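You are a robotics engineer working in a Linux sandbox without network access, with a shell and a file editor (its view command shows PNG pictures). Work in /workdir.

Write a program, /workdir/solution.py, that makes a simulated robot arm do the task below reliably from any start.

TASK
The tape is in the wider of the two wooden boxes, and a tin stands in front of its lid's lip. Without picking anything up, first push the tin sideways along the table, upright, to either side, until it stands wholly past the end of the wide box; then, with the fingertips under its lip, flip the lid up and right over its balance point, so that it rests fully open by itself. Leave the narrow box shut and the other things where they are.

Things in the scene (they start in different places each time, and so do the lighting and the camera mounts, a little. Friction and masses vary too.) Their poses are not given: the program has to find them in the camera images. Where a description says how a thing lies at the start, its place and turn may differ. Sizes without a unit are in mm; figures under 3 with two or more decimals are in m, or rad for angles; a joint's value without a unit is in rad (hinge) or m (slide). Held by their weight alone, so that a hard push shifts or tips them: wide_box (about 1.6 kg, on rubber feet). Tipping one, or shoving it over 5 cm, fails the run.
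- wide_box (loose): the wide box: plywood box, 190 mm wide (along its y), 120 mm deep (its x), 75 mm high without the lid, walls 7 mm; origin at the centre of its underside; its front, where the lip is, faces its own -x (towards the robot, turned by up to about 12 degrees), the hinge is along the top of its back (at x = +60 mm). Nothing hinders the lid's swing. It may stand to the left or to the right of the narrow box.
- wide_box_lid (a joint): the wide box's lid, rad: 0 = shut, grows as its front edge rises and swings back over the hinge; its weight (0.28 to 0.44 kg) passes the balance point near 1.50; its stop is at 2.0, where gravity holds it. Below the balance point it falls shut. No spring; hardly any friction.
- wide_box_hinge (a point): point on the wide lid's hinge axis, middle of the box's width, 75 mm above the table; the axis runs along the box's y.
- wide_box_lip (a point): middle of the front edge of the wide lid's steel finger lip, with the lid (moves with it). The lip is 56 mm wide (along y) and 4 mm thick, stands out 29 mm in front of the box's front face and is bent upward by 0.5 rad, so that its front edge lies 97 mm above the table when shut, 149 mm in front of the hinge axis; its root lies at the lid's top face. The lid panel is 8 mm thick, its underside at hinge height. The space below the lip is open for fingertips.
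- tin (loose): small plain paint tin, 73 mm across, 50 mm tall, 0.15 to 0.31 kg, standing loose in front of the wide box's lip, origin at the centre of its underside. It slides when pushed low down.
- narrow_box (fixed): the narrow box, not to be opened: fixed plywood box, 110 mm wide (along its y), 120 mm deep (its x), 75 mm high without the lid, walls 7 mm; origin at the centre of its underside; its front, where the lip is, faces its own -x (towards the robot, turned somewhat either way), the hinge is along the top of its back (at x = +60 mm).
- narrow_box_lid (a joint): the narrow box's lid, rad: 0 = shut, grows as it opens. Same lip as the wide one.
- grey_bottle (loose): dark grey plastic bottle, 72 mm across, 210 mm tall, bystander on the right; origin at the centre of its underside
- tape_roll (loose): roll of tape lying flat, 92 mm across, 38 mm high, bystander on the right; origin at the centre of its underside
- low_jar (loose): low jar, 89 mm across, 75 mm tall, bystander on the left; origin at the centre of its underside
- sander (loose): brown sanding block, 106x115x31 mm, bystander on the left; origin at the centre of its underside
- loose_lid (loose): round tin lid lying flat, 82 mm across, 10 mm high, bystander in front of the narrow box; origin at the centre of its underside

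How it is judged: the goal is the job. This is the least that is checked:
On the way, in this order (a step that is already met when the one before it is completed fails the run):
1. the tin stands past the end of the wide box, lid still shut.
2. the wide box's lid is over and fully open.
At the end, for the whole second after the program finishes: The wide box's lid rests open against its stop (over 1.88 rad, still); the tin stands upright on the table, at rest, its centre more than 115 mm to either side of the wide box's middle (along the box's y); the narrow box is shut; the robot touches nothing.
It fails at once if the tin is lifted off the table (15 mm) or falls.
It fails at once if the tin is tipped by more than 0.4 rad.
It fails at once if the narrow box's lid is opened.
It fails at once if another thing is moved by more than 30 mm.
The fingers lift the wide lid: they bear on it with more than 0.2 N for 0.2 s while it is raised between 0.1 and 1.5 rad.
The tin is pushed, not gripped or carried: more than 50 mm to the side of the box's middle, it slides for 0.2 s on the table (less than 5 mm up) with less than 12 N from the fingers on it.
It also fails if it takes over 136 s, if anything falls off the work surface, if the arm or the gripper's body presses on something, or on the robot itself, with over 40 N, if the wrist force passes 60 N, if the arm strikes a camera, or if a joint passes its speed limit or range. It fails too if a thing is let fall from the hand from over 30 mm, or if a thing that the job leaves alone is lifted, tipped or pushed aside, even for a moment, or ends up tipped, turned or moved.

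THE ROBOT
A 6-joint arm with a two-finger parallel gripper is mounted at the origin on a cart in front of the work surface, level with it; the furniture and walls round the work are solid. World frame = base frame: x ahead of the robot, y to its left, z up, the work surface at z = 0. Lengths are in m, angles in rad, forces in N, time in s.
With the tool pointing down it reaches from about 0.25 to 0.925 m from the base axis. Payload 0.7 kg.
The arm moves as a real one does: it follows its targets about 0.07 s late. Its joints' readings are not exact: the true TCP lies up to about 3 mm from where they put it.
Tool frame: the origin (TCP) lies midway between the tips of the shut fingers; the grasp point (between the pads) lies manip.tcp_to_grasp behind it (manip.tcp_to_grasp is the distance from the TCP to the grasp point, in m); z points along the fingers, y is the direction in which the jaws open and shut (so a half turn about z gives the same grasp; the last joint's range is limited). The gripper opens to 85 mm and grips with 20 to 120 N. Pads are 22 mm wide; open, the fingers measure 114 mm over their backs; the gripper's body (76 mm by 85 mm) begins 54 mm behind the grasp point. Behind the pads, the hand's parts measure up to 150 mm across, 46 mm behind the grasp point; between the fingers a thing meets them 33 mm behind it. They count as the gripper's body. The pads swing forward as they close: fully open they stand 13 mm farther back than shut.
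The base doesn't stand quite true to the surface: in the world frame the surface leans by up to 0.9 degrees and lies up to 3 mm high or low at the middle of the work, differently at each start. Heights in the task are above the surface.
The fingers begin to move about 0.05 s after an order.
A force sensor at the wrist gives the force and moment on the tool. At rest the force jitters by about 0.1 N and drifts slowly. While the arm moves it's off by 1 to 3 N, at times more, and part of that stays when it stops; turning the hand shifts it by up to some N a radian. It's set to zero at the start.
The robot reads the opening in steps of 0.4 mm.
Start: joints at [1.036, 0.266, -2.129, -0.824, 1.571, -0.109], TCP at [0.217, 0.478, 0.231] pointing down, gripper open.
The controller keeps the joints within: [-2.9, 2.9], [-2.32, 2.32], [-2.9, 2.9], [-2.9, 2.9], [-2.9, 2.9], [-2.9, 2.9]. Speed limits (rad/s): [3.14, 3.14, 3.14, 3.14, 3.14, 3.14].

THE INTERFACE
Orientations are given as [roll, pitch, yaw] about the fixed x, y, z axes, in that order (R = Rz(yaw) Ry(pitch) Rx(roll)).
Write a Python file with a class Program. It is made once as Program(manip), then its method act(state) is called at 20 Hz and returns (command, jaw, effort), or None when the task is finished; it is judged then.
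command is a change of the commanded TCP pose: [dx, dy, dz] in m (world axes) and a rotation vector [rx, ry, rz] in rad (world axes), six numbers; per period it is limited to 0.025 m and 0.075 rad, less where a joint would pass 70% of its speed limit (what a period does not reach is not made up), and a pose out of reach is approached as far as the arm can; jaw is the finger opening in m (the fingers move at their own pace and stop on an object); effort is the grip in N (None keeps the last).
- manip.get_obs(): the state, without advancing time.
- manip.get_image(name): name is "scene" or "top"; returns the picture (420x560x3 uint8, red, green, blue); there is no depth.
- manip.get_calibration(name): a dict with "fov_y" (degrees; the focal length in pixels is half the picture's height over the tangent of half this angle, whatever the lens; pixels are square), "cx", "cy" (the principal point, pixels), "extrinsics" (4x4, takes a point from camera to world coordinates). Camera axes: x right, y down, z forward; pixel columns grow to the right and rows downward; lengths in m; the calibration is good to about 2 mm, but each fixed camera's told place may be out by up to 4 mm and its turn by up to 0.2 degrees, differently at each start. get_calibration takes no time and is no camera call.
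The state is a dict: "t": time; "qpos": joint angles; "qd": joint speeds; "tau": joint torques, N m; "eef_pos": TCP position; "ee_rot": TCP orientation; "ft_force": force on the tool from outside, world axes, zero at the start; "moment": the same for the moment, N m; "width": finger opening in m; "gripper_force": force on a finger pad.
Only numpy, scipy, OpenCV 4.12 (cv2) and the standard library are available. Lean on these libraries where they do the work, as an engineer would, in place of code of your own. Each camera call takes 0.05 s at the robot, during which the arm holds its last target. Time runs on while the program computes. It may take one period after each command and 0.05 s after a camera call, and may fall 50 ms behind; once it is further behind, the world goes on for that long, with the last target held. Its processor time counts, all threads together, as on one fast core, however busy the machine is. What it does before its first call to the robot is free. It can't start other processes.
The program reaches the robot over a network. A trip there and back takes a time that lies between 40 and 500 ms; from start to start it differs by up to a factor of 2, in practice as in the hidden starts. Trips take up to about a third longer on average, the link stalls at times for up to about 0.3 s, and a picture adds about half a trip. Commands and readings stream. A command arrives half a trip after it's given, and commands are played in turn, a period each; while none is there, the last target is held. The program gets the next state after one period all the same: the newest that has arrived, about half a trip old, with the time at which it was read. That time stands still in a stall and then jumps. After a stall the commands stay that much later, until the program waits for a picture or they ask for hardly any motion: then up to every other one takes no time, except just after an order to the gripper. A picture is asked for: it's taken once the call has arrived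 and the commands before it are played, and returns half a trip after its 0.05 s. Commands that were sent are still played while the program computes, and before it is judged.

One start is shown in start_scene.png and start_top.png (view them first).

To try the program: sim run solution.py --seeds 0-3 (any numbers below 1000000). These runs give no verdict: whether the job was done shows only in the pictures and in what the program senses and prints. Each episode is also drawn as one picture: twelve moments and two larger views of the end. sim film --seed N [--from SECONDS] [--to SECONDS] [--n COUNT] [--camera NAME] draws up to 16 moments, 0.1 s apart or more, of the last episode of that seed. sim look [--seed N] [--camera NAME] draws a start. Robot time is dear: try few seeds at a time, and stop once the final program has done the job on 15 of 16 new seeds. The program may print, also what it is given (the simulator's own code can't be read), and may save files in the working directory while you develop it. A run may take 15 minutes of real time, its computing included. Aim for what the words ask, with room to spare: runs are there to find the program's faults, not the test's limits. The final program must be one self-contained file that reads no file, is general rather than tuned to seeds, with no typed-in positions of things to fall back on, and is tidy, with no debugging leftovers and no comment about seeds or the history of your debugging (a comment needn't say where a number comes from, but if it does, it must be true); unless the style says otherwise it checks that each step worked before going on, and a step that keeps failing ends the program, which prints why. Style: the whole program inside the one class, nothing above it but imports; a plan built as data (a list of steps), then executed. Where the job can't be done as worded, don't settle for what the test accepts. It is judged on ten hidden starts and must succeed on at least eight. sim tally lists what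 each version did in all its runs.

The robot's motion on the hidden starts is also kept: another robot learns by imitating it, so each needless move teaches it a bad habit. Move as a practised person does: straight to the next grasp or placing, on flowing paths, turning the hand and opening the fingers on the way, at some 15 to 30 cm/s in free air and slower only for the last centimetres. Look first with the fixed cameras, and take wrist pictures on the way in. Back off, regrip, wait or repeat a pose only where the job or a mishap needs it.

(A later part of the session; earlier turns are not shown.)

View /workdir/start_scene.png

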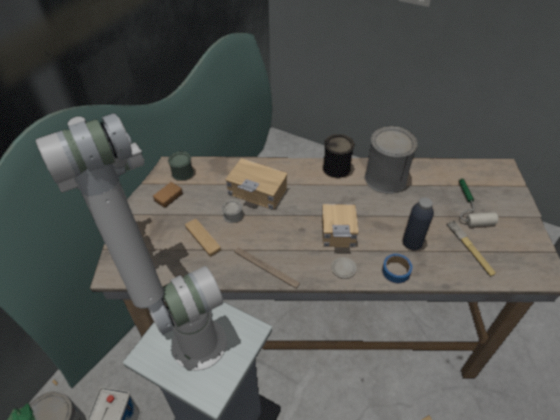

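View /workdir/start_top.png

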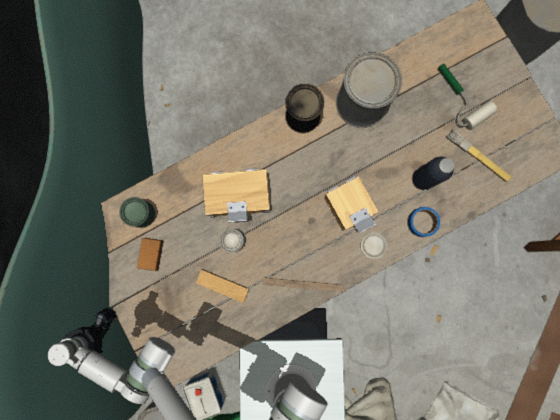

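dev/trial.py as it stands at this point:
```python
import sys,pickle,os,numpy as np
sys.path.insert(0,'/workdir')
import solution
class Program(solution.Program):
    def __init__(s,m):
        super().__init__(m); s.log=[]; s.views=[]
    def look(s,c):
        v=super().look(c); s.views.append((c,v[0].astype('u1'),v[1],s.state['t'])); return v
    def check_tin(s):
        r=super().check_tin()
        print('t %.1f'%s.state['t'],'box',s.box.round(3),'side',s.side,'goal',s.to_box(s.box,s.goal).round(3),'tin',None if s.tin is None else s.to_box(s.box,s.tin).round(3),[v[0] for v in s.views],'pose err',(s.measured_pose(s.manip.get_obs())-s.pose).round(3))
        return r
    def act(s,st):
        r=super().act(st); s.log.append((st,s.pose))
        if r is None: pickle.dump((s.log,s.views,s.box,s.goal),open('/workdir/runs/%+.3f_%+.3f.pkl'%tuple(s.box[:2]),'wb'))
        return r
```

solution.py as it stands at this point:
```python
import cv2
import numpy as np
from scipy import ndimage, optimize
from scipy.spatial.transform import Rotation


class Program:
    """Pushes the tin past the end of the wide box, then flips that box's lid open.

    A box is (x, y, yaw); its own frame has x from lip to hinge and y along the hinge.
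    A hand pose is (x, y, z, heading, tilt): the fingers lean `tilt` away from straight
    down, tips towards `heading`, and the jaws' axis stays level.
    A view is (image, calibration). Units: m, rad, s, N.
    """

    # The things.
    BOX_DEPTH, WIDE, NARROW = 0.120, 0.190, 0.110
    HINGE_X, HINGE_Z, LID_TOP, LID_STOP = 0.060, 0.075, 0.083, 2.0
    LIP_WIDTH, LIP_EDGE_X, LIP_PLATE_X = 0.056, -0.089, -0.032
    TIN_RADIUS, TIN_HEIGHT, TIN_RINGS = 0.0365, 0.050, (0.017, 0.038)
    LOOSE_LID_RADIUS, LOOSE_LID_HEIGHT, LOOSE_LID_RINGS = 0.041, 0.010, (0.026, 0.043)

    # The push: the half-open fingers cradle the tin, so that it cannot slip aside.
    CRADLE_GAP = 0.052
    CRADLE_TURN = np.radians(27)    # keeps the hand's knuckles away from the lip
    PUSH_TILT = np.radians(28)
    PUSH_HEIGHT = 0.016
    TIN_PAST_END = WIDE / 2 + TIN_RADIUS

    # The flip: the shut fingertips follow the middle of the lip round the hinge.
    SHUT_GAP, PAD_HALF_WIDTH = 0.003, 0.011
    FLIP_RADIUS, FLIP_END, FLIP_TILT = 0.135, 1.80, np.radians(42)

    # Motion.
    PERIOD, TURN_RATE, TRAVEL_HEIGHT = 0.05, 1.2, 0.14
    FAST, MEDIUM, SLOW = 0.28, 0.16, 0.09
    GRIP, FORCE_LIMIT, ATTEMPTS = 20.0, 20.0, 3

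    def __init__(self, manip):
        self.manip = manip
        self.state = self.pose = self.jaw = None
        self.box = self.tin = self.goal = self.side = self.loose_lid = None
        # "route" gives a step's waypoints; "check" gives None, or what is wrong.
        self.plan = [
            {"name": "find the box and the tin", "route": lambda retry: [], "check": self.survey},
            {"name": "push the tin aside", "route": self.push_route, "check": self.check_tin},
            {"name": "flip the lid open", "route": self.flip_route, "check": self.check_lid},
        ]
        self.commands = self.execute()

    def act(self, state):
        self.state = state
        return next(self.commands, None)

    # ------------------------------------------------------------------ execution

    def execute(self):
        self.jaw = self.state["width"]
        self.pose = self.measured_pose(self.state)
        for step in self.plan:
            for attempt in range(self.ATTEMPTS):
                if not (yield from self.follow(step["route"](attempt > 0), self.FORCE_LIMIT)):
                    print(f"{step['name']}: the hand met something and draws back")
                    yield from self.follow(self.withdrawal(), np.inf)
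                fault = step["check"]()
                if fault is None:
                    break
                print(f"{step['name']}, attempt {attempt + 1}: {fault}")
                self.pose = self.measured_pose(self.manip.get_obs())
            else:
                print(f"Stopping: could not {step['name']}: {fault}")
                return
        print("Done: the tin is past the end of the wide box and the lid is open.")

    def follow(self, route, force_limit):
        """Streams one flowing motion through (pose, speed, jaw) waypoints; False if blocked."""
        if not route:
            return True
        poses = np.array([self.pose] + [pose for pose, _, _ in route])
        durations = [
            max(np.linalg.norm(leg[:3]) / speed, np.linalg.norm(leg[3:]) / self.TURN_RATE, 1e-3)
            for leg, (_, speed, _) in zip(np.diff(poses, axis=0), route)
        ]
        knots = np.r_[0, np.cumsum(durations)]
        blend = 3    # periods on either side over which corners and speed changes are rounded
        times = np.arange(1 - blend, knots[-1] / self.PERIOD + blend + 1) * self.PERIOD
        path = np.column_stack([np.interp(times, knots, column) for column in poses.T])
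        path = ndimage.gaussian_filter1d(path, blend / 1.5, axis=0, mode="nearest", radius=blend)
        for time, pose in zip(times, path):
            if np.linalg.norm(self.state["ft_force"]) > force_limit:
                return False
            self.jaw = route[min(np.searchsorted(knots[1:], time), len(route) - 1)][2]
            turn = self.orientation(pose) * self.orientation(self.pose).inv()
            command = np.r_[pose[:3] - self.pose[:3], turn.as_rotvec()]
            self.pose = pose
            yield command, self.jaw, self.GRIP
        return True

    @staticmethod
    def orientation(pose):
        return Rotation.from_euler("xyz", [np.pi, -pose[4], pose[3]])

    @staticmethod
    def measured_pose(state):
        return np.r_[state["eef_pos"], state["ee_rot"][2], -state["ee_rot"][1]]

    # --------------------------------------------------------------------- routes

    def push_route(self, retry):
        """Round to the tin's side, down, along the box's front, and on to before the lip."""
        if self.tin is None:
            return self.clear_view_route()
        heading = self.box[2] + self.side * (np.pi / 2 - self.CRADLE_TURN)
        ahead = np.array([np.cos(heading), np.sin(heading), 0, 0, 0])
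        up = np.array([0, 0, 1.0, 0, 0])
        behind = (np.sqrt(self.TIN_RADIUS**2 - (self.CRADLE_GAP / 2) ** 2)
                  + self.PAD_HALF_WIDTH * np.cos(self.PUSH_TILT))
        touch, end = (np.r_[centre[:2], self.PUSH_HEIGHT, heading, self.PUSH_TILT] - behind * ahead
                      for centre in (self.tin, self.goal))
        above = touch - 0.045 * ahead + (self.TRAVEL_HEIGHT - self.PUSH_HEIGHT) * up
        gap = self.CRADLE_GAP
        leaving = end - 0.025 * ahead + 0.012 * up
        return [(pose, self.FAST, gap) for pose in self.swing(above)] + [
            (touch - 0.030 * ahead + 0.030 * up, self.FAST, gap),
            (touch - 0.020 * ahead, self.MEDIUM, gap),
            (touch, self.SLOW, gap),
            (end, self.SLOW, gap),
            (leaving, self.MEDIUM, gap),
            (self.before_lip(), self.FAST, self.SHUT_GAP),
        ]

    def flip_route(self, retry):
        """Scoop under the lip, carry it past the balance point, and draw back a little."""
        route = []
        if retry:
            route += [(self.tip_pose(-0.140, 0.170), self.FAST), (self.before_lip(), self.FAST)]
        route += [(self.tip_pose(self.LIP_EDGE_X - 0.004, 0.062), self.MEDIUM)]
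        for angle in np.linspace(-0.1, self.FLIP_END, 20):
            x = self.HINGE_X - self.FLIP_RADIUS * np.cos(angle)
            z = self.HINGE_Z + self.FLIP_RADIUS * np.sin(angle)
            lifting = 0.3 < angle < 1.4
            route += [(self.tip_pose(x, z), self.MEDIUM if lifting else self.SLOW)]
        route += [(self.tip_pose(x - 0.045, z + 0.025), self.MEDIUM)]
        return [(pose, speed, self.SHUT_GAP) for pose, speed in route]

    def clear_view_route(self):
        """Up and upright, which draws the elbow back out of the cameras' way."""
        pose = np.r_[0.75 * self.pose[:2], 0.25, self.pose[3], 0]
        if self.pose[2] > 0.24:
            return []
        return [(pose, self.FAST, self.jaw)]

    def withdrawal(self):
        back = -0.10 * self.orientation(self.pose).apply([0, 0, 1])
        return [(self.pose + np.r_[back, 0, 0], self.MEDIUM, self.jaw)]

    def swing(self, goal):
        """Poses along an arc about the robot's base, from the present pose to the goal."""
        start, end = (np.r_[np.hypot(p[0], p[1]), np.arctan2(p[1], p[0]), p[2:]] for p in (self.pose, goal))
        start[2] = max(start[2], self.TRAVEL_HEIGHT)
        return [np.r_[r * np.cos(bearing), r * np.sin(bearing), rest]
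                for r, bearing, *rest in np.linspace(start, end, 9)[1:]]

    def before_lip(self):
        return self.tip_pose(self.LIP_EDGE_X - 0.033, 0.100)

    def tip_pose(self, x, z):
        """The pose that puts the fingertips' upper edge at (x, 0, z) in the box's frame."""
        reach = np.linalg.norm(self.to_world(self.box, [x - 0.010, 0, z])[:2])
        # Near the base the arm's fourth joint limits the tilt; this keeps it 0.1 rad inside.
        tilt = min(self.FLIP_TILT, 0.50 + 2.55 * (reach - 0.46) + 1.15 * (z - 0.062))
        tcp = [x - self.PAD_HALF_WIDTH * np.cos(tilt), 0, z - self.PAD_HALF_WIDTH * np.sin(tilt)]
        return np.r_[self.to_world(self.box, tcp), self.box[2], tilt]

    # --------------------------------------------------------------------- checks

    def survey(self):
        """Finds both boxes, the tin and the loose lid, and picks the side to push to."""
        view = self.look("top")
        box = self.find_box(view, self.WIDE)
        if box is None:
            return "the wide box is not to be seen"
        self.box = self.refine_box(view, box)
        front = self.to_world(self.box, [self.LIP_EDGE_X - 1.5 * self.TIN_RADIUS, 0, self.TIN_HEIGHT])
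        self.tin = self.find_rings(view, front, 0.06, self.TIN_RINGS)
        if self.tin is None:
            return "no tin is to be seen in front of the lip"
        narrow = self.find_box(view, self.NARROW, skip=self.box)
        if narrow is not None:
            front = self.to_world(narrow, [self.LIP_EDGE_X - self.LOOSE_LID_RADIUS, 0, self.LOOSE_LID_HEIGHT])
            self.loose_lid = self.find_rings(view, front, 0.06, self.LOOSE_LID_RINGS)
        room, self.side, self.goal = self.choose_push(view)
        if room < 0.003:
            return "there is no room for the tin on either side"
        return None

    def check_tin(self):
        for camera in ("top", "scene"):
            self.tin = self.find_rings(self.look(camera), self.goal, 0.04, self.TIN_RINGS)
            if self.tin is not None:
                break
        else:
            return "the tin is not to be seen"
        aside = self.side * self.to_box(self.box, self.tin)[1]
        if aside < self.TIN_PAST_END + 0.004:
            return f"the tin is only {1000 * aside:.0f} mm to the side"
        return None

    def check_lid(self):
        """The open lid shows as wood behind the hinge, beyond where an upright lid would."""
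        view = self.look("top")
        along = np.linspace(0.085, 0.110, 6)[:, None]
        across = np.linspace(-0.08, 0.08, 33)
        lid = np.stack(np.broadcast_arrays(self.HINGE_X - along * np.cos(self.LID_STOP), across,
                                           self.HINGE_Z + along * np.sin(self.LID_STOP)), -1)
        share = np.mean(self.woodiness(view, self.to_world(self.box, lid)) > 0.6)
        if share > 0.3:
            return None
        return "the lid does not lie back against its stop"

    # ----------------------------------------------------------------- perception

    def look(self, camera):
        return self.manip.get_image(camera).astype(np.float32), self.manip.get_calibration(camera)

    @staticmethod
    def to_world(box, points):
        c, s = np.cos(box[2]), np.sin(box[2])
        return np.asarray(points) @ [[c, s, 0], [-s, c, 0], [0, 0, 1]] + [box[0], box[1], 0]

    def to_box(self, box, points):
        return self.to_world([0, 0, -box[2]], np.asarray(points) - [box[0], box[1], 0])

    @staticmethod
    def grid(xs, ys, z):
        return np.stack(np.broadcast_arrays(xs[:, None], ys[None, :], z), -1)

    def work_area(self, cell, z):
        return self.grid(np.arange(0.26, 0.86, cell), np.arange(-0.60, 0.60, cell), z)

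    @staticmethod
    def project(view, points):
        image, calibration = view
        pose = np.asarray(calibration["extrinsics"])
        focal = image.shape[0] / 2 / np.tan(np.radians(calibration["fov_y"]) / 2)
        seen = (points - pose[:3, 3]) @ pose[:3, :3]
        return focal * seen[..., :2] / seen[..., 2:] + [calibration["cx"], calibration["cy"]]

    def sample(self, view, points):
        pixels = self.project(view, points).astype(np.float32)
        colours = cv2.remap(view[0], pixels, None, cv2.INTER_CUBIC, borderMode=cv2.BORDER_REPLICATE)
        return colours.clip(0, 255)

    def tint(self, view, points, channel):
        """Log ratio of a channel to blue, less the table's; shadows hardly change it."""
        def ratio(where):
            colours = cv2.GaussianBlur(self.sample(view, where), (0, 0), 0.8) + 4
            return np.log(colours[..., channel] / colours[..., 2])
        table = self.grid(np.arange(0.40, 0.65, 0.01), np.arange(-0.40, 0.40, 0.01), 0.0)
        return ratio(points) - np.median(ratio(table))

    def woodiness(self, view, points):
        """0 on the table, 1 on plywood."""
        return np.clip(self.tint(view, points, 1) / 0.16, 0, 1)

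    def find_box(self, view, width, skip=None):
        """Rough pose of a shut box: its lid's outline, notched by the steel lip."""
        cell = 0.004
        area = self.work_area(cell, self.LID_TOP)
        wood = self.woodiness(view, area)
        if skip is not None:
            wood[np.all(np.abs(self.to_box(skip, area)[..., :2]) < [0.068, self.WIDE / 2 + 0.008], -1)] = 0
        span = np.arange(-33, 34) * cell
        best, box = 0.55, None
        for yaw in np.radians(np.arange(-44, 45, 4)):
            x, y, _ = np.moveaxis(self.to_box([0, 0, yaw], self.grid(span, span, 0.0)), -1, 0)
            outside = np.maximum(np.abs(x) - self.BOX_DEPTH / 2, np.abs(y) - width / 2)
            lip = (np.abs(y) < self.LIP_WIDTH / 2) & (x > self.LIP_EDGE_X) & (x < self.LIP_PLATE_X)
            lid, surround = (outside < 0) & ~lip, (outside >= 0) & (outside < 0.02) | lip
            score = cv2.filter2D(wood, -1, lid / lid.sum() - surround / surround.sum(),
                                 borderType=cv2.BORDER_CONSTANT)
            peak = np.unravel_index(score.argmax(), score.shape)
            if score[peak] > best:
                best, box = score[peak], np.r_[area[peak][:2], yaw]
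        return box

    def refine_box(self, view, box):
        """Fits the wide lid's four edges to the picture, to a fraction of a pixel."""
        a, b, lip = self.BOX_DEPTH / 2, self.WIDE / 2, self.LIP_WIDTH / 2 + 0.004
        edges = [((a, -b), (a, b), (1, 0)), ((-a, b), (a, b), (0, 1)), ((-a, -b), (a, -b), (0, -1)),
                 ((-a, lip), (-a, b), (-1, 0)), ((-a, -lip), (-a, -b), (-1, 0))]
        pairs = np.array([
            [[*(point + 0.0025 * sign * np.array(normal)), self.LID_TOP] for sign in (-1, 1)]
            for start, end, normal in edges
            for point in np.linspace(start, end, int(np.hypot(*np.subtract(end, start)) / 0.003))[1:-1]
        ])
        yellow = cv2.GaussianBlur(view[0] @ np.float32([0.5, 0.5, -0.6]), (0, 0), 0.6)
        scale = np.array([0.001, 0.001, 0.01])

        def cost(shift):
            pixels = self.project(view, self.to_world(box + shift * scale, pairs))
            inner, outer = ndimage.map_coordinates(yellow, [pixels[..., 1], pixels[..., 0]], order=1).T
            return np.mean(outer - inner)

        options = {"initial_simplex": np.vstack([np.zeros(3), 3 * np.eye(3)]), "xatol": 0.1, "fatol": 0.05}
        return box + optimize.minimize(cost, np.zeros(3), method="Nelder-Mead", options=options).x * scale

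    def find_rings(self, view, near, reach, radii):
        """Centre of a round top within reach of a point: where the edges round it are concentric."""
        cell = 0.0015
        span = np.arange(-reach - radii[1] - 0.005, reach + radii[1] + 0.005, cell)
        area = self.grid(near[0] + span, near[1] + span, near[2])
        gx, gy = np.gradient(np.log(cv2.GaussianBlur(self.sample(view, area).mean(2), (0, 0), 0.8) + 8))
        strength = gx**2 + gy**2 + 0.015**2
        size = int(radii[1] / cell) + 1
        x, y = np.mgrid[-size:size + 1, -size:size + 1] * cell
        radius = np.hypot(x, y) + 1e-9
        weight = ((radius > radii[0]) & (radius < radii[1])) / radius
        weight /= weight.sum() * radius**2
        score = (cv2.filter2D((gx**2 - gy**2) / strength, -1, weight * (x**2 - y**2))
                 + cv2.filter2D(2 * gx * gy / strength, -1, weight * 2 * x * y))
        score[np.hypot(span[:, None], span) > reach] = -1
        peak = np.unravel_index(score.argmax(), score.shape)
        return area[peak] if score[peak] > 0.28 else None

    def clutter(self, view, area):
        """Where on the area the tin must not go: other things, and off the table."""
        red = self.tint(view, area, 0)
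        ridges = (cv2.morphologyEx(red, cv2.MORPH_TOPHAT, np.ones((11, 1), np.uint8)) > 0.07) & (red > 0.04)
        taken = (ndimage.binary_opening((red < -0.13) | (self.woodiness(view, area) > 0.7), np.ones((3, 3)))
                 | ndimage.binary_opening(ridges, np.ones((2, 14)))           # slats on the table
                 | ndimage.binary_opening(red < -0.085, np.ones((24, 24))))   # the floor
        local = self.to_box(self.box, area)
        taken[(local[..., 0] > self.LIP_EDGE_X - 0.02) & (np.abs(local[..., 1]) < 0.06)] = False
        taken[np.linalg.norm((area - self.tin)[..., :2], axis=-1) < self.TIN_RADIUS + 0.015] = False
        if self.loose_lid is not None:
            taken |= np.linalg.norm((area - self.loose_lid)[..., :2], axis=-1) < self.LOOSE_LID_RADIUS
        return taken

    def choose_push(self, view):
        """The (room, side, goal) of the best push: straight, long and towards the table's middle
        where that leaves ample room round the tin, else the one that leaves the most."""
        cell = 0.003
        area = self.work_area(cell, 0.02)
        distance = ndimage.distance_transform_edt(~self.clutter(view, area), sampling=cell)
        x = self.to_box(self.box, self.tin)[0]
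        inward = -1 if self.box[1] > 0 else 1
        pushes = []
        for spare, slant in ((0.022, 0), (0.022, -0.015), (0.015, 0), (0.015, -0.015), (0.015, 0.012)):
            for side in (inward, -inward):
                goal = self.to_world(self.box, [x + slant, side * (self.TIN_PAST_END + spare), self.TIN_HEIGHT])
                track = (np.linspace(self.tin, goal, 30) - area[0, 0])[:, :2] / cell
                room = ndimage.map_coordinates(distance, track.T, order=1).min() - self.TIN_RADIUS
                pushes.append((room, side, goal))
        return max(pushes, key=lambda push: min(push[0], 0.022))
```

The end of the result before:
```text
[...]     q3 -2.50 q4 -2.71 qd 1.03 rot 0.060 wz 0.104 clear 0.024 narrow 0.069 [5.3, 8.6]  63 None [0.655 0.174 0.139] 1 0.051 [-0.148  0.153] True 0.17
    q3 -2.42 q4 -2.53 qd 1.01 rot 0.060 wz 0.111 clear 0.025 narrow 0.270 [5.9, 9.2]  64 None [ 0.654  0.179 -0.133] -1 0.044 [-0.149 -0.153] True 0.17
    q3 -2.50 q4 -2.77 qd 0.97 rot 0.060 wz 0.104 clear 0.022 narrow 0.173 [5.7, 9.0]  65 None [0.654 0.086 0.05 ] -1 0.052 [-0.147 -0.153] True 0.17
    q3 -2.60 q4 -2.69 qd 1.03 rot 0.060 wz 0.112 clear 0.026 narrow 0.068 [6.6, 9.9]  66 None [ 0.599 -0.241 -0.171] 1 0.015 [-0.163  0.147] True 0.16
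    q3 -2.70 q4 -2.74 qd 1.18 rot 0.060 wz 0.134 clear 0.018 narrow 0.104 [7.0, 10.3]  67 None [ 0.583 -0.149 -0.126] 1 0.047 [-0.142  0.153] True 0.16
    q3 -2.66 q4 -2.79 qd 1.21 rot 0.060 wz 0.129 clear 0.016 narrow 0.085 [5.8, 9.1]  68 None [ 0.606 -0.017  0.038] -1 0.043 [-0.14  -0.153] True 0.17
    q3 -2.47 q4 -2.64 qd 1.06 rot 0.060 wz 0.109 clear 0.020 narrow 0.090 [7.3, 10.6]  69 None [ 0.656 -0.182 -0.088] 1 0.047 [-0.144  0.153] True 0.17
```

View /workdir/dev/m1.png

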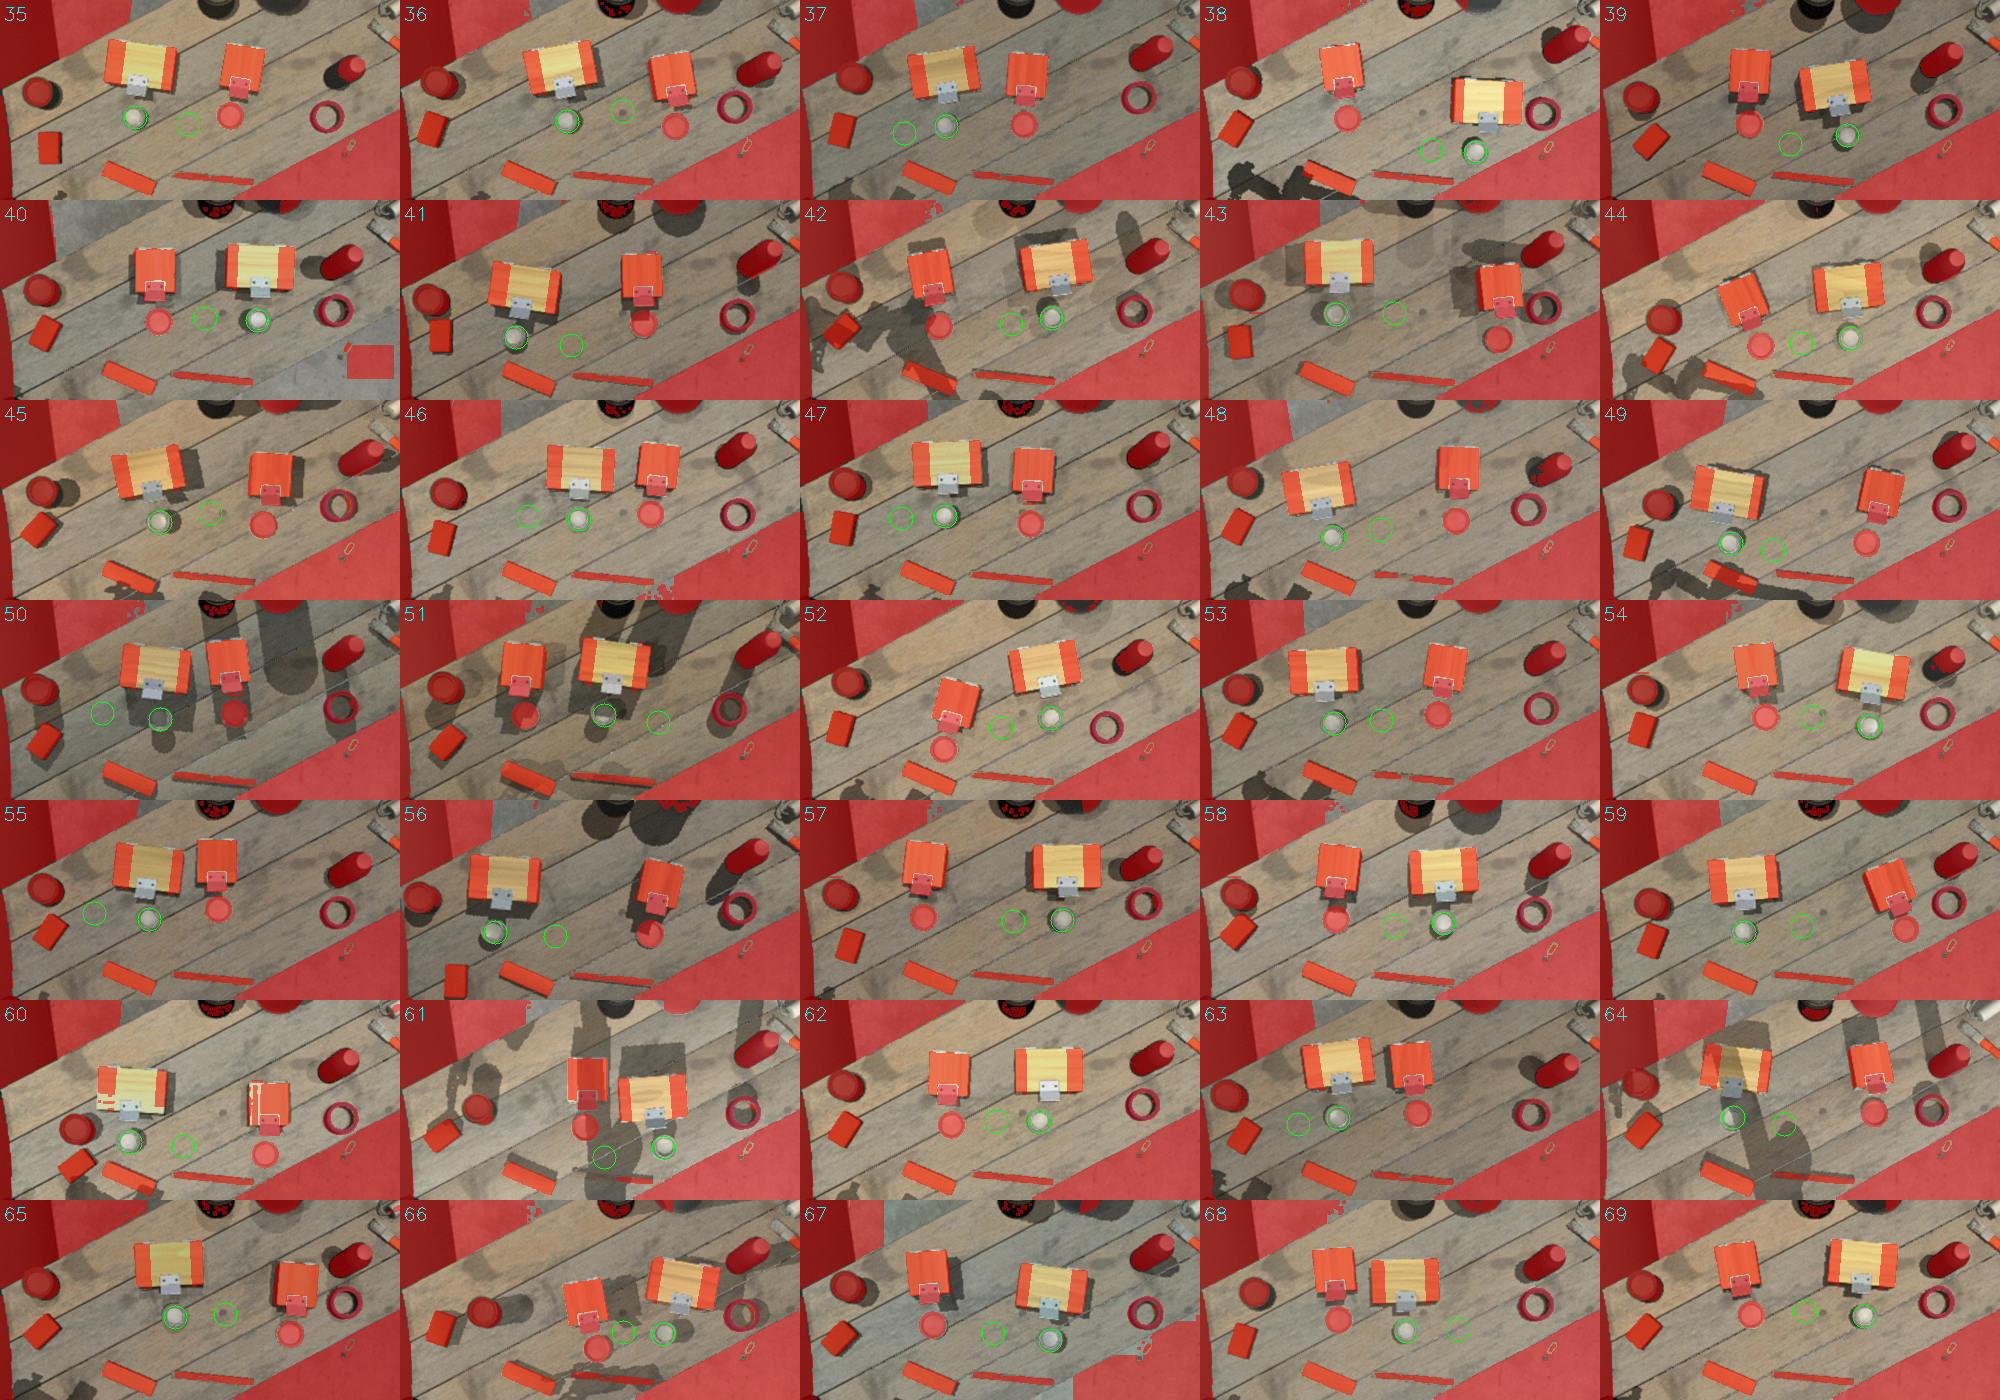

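```bash
cd /workdir; sim run dev/trial.py --seeds 0
```

```text
seed 0: ran (13.01 s, 0.18 s of it while the program computed)
  peaks (forces smoothed over 0.04 s; joint_speed as a share of its limit): {'wrist_N': 7.47, 'joint_speed': 0.4}
  printed:
    t 6.8 box [ 0.643  0.146 -0.197] side -1 goal [-0.139 -0.154  0.05 ] tin [-0.145 -0.143  0.05 ] ['top', 'top'] pose err [-0.001  0.001  0.001  0.002  0.001]
    Done: the tin is past the end of the wide box and the lid is open.
seed 0 drawn, picture: /workdir/pics/film_12_0.png
1 run
```

View /workdir/pics/film_12_0.png

```bash
cd /workdir; cat > dev/show.py <<'E'
import sys,pickle,glob,os,cv2,numpy as np
sys.path.insert(0,'.')
from solution import Program
np.set_printoptions(precision=1,suppress=True,linewidth=200)
p=Program(None);n=int(sys.argv[1]);rows=[]
for f in sorted(glob.glob('runs/*'),key=os.path.getmtime)[-n:]:
    log,views,box,goal=pickle.load(open(f,'rb'))
    if len(sys.argv)>2:
        for st,_ in log[50::2]: print('%.2f'%st['t'],p.to_box(box,st['eef_pos'])*1000,p.to_world([0,0,-box[2]],st['ft_force']),'%.1f %.0f'%(st['gripper_force'],st['width']*1000))
    r=[]
    for c,im,cal,t in [views[0]]+views[1:][-3:]:
        u=p.project((im,cal),p.to_world(box,[-.05,0,.05]));r.append(cv2.resize(cv2.getRectSubPix(im,(200,150),tuple(map(float,u))),None,fx=2.5,fy=2.5,interpolation=cv2.INTER_CUBIC))
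    rows.append(np.hstack(r+[r[0]*0]*(4-len(r))))
cv2.imwrite('dev/m.png',np.vstack(rows)[...,::-1])
E
python3 dev/show.py 1 v
```

View /workdir/dev/m.png

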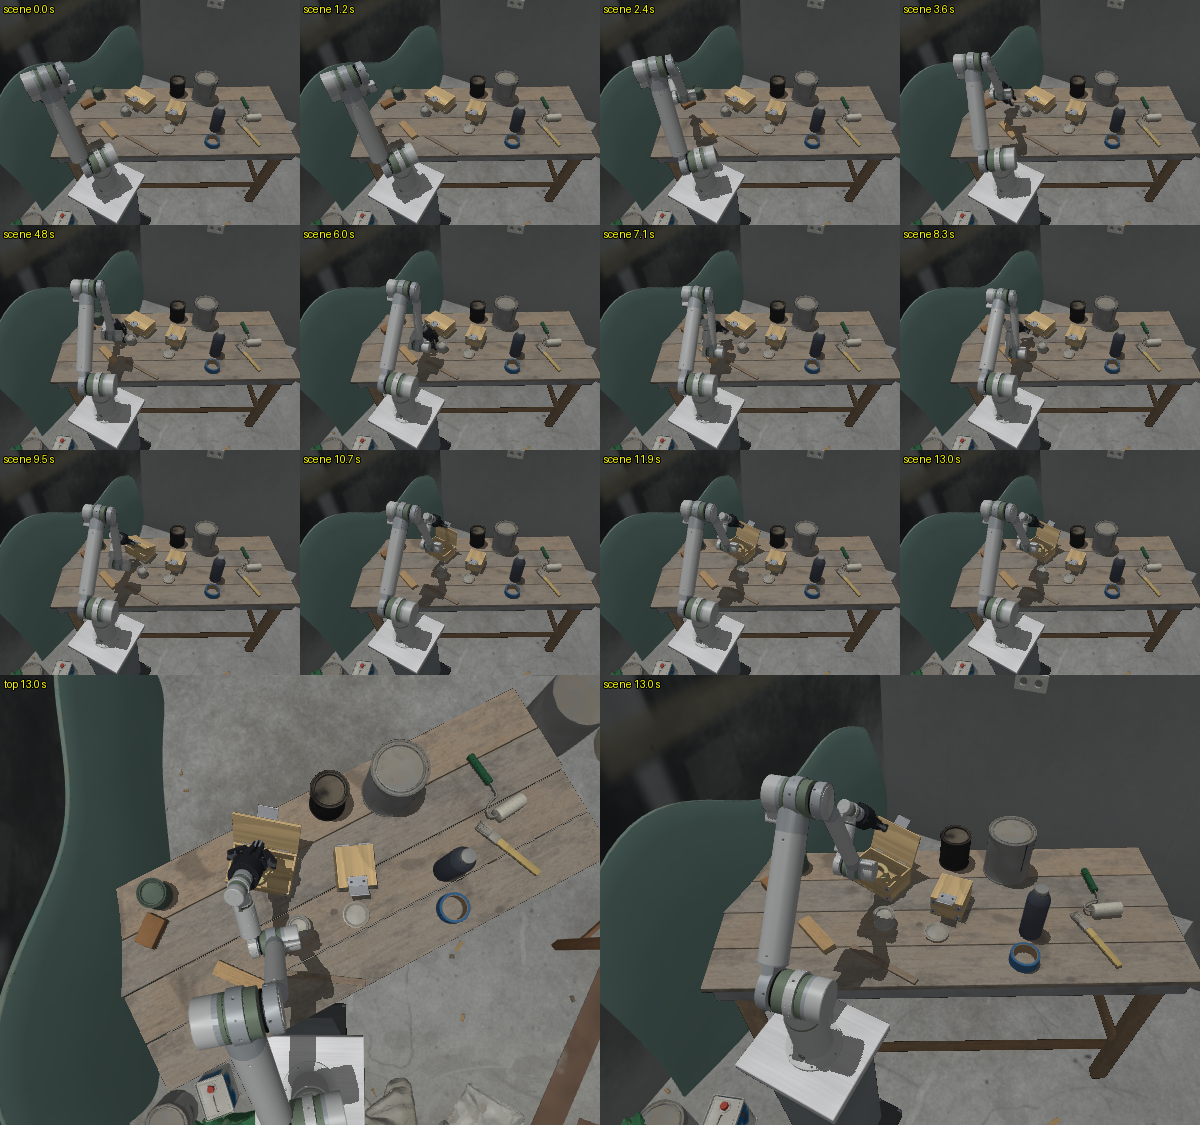

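```text
3.08 [-209.7  118.2  153.7] [ 3.  -2.4  2.4] 0.0 52
3.22 [-192.6  103.5  147.5] [ 2.  -6.5  2.6] 0.0 52
3.34 [-182.1   93.9  138.5] [ 2.2 -6.   1. ] 0.0 52
3.45 [-177.    88.8  125.4] [ 0.9 -6.1  3.1] 0.0 52
3.55 [-170.7   86.2  102.7] [ 3.5 -6.1  0.8] 0.0 52
3.58 [-169.9   84.8   93.4] [ 2.2 -5.3  1.6] 0.0 52
3.68 [-168.6   80.2   66. ] [ 2.  -5.6  1.4] 0.0 52
3.82 [-166.1   74.1   37.7] [ 3.2 -4.8  0.6] 0.0 52
3.94 [-162.7   67.1   23. ] [ 1.2 -4.5 -0.2] 0.0 52
4.02 [-160.    61.8   19.5] [ 1.2 -4.1  1.5] 0.0 52
4.12 [-156.6   53.    18.3] [ 2.7 -5.9  1.5] 0.0 52
4.24 [-154.3   41.4   18.2] [ 2.5 -5.9  2.3] 0.0 52
4.28 [-154.2   38.2   18. ] [ 2.5 -4.2  2.2] 0.6 52
4.38 [-154.3   28.8   17.6] [ 0.8 -3.7  2.8] 0.6 52
4.53 [-154.5   14.2   17.1] [ 2.2 -3.4  2.5] 0.7 52
4.58 [-154.6    9.7   17. ] [ 2.3 -4.4  2.9] 0.8 52
4.71 [-154.7   -1.7   16.8] [ 1.7 -5.1  3.7] 0.8 52
4.83 [-154.8  -12.3   16.6] [ 2.1 -4.3  2.6] 0.8 52
4.92 [-154.8  -21.4   16.6] [ 2.1 -4.1  3.7] 0.8 52
5.02 [-154.9  -29.7   16.5] [ 2.5 -4.9  2.8] 0.8 52
5.08 [-154.9  -35.7   16.5] [ 1.9 -4.6  1.9] 0.7 52
5.15 [-155.   -41.7   16.4] [ 0.4 -5.3  1.4] 0.7 52
5.33 [-155.   -58.2   16.3] [ 2.  -4.7  1.4] 0.6 52
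5.38 [-155.   -62.    16.3] [ 1.7 -4.3  1.8] 0.5 52
5.47 [-155.1  -71.    16.3] [ 1.7 -4.8  1.5] 0.5 52
5.62 [-155.1  -84.5   16.3] [ 1.3 -4.5  1. ] 0.3 52
5.64 [-155.   -86.    16.3] [ 1.1 -4.9  0.9] 0.3 52
5.74 [-155.   -95.    16.4] [ 2.5 -5.1  2. ] 0.3 52
5.94 [-155.3 -112.1   16.6] [ 2.9 -5.2  1.4] 0.2 52
6.04 [-157.8 -115.5   16.9] [ 2.1 -4.8  1. ] 0.3 52
6.08 [-158.6 -115.5   17.7] [ 2.  -5.3  1.2] 0.0 52
6.17 [-161.4 -108.6   23.4] [ 1.3 -6.5  2.7] 0.0 50
6.33 [-160.4  -88.5   37.7] [ 0.8 -6.2  3. ] 0.0 28
6.43 [-156.1  -76.9   46.7] [ 1.3 -4.9  1. ] 0.0 12
6.50 [-153.7  -69.8   51.1] [ 0.6 -5.2  0.9] 0.0 4
6.62 [-149.3  -57.4   59. ] [ 2.1 -3.6  1.6] 0.0 3
6.72 [-145.9  -48.1   65.3] [ 3.9 -4.4  3. ] 0.0 3
7.56 [-130.8    0.7   93.7] [ 2.7 -2.2  1.9] 0.0 3
7.60 [-130.7    0.6   93.6] [ 2.5 -2.2  1.9] 0.0 3
7.78 [-130.3    0.3   93.2] [ 2.5 -2.1  1.9] 0.0 3
7.88 [-130.2    0.2   93.2] [ 2.6 -1.9  1.8] 0.0 3
7.97 [-130.     0.3   93. ] [ 2.3 -2.2  2.1] 0.0 3
8.05 [-128.6    0.4   91.6] [ 1.9 -1.8  2. ] 0.0 3
8.18 [-123.7    0.6   85.4] [ 1.5 -1.7  2.9] 0.0 3
8.28 [-116.2    0.6   76.2] [ 2.7 -2.1  2.1] 0.0 3
8.38 [-107.2    0.4   65.3] [ 2.1 -3.6  1.7] 0.0 3
8.46 [-100.7   -0.1   58.5] [ 1.7 -2.4  2. ] 0.0 3
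8.57 [-92.4  -0.   54.9] [ 3.2 -2.4  1.6] 0.0 3
8.68 [-86.5  -0.6  54. ] [ 2.8 -2.8  0.7] 0.0 3
8.78 [-83.7  -0.2  59.3] [ 3.9 -2.2  1.3] 0.0 3
8.82 [-82.5   0.3  62.7] [ 2.2 -2.   0.4] 0.0 3
8.92 [-81.2   1.1  73.2] [ 1.9 -2.4  2.8] 0.0 3
9.07 [-80.7   0.9  88.3] [ 2.  -2.8  0.7] 0.6 3
9.18 [-78.5   0.7  99.3] [ 2.  -2.5 -0.1] 0.6 3
9.27 [-74.8   0.7 111.6] [ 3.1 -2.2  0.1] 0.6 3
9.37 [-70.5  -0.1 125.4] [ 1.7 -1.8  0.2] 0.7 3
9.45 [-64.9  -0.4 136.7] [ 1.  -1.6  1.6] 0.9 3
9.58 [-52.6  -0.4 154.5] [-1.5 -2.8  3.5] 1.6 3
9.68 [-42.5  -0.4 165.4] [-0.4 -3.6  4.8] 1.4 3
9.76 [-32.4  -0.3 174.2] [-0.3 -2.7  4. ] 1.3 3
9.80 [-27.   -0.3 178.2] [-0.9 -2.5  4.2] 1.2 3
9.96 [ -5.   -0.3 190.9] [-0.8 -2.5  3. ] 1.0 3
10.07 [ 10.6  -0.3 197.2] [ 0.8 -1.2  3.8] 0.9 3
10.18 [ 21.8  -0.3 200.4] [ 1.2 -1.6  2.7] 0.5 3
10.28 [ 31.7  -0.1 203.8] [ 1.  -3.2  1.9] 0.2 3
10.36 [ 39.7   0.1 206.1] [ 2.1 -3.3  1.9] 0.2 3
10.44 [ 47.6   0.2 206.2] [ 1.3 -1.3  3.1] 0.3 3
10.54 [ 57.2   0.3 206.2] [ 3.  -3.1  8.1] 2.2 3
10.64 [ 66.7   0.3 206.3] [ 3.4 -4.3  9.7] 2.7 3
10.72 [ 72.6   0.3 204.9] [ 3.1 -2.6  4.4] 0.1 3
```

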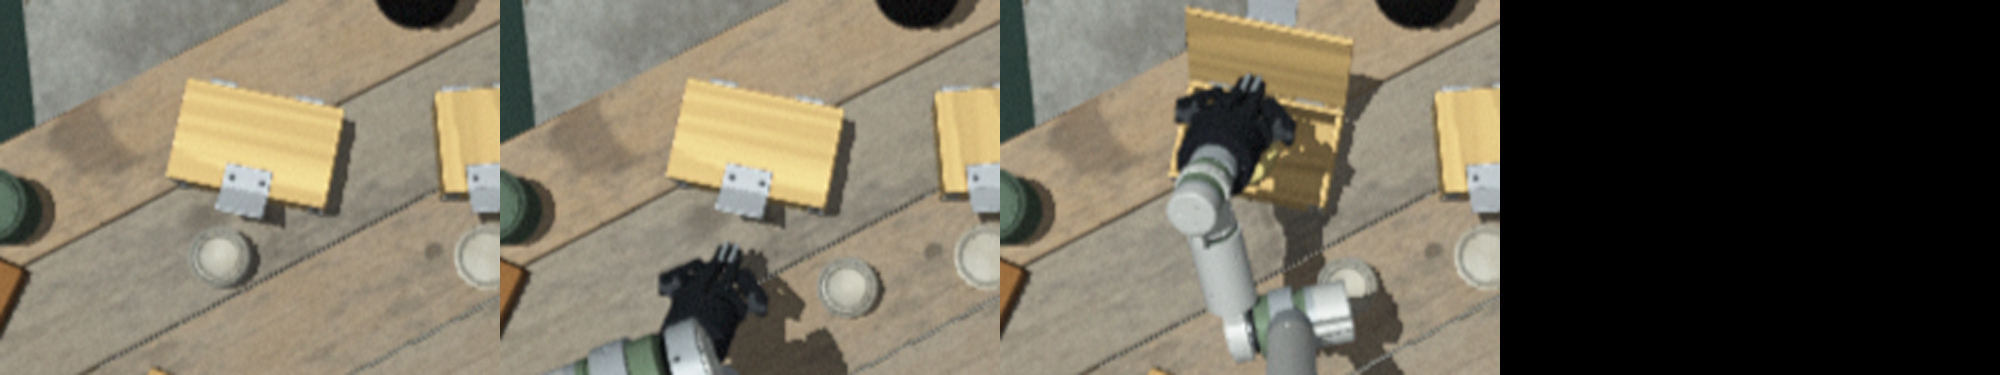

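```bash
cd /workdir; python3 - <<'E'
s=open('solution.py').read()
def rep(a,b):
    global s
    assert a in s,a
    s=s.replace(a,b)
rep("    PUSH_HEIGHT = 0.016\n","    PUSH_HEIGHT = 0.016\n    PUSH_EXTRA = 0.009              # for the tin's settling in the cradle and the rounded turnabout\n")
rep("0.135, 1.80,","0.134, 1.85,")
rep('"route": lambda retry: []','"route": lambda: []')
rep('step["route"](attempt > 0)','step["route"]()')
rep("def push_route(self, retry)","def push_route(self)")
rep("        if self.tin is None:\n            return self.clear_view_route()","        if self.tin_hidden:\n            return self.clear_view_route()")
rep("        # \"route\" gives","        self.tin_hidden = False\n        # \"route\" gives")
rep("        above = touch","        end += self.PUSH_EXTRA * ahead\n        above = touch")
a=s.index("    def flip_route");b=s.index("    def withdrawal")
s=s[:a]+'''    def flip_route(self):
        """Scoop under the lip, carry it past the balance point, and draw back a little."""
        route = []
        if np.linalg.norm((self.pose - self.before_lip())[:3]) > 0.01:
            route += [(self.tip_pose(self.LIP_EDGE_X - 0.05, 0.17), self.FAST), (self.before_lip(), self.FAST)]
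        route += [(self.tip_pose(self.LIP_EDGE_X - 0.004, 0.062), self.MEDIUM)]
        for angle in np.linspace(-0.1, self.FLIP_END, 20):
            # The arc widens so that the tips slide out along the lip and cannot wedge at its root.
            radius = self.FLIP_RADIUS + 0.002 * angle + 0.012 * max(angle - 0.7, 0) ** 2
            x, z = self.HINGE_X - radius * np.cos(angle), self.HINGE_Z + radius * np.sin(angle)
            route += [(self.tip_pose(x, z), self.MEDIUM if 0.3 < angle < 1.4 else self.SLOW)]
        route += [(self.tip_pose(x - 0.045, z + 0.015), self.MEDIUM)]
        return [(pose, speed, self.SHUT_GAP) for pose, speed in route]

    def clear_view_route(self):
        """Up and upright, which draws the elbow back out of the cameras' way."""
        spot = self.to_world(self.box, [-0.20, -self.side * 0.08, 0.25])
        return [(np.r_[spot, self.box[2], 0], self.FAST, self.jaw)]

'''+s[b:]
a=s.index("    def check_tin");b=s.index("        aside =")
s=s[:a]+'''    def check_tin(self):
        tin = self.find_pushed_tin()
        self.tin_hidden = tin is None
        if self.tin_hidden:
            return "the tin is not to be seen"
        self.tin = tin
'''+s[b:]
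rep('''    def clutter(self''','''    def find_pushed_tin(self):
        """Looks at the goal, then all along the track; from the side if the arm is in the way."""
        track = ((self.tin + self.goal) / 2, np.linalg.norm(self.goal - self.tin) / 2 + 0.02)
        for camera in ("top", "scene"):
            view = self.look(camera)
            for near, reach in ((self.goal, 0.025), track):
                tin = self.find_rings(view, near, reach, self.TIN_RINGS)
                if tin is not None:
                    return tin
        return None

    def clutter(self''')
open('solution.py','w').write(s)
E
sed -i 's/rt(False)/rt()/' dev/off.py
for s in 1 7 127; do sim run dev/trial.py --seeds $s; done; python3 dev/show.py 3
```

View /workdir/dev/m.png

```text
seed 1: ran (14.25 s, 0.21 s of it while the program computed)
  peaks (forces smoothed over 0.04 s; joint_speed as a share of its limit): {'wrist_N': 2.09, 'joint_speed': 0.44}
  printed:
    t 7.7 box [ 0.624 -0.172  0.18 ] side 1 goal [-0.149  0.154  0.05 ] tin [-0.157  0.157  0.05 ] ['top', 'top'] pose err [-0.001 -0.     0.001 -0.002  0.001]
    Done: the tin is past the end of the wide box and the lid is open.
seed 1 drawn, picture: /workdir/pics/film_13_1.png
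1 run
seed 7: ran (13.81 s, 0.17 s of it while the program computed)
  peaks (forces smoothed over 0.04 s; joint_speed as a share of its limit): {'wrist_N': 4.22, 'joint_speed': 0.4}
  printed:
    t 6.8 box [ 0.594 -0.109 -0.109] side -1 goal [-0.144 -0.154  0.05 ] tin [-0.211 -0.142  0.05 ] ['top', 'top'] pose err [0.    0.    0.    0.001 0.002]
    Done: the tin is past the end of the wide box and the lid is open.
seed 7 drawn, picture: /workdir/pics/film_14_7.png
1 run
seed 127: ran (15.97 s, 0.21 s of it while the program computed)
  peaks (forces smoothed over 0.04 s; joint_speed as a share of its limit): {'wrist_N': 5.75, 'joint_speed': 0.7}
  printed:
    t 6.1 box [0.627 0.161 0.162] side 1 goal [-0.147  0.153  0.05 ] tin [-0.147  0.024  0.05 ] ['top', 'top', 'scene'] pose err [ 0.     0.     0.001 -0.     0.002]
    push the tin aside, attempt 1: the tin is not to be seen
    t 8.7 box [0.627 0.161 0.162] side 1 goal [-0.147  0.153  0.05 ] tin [-0.15   0.147  0.05 ] ['top', 'top', 'scene', 'top'] pose err [ 0.014  0.02  -0.03   0.003  0.143]
    Done: the tin is past the end of the wide box and the lid is open.
seed 127 drawn, picture: /workdir/pics/film_15_127.png
1 run
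```

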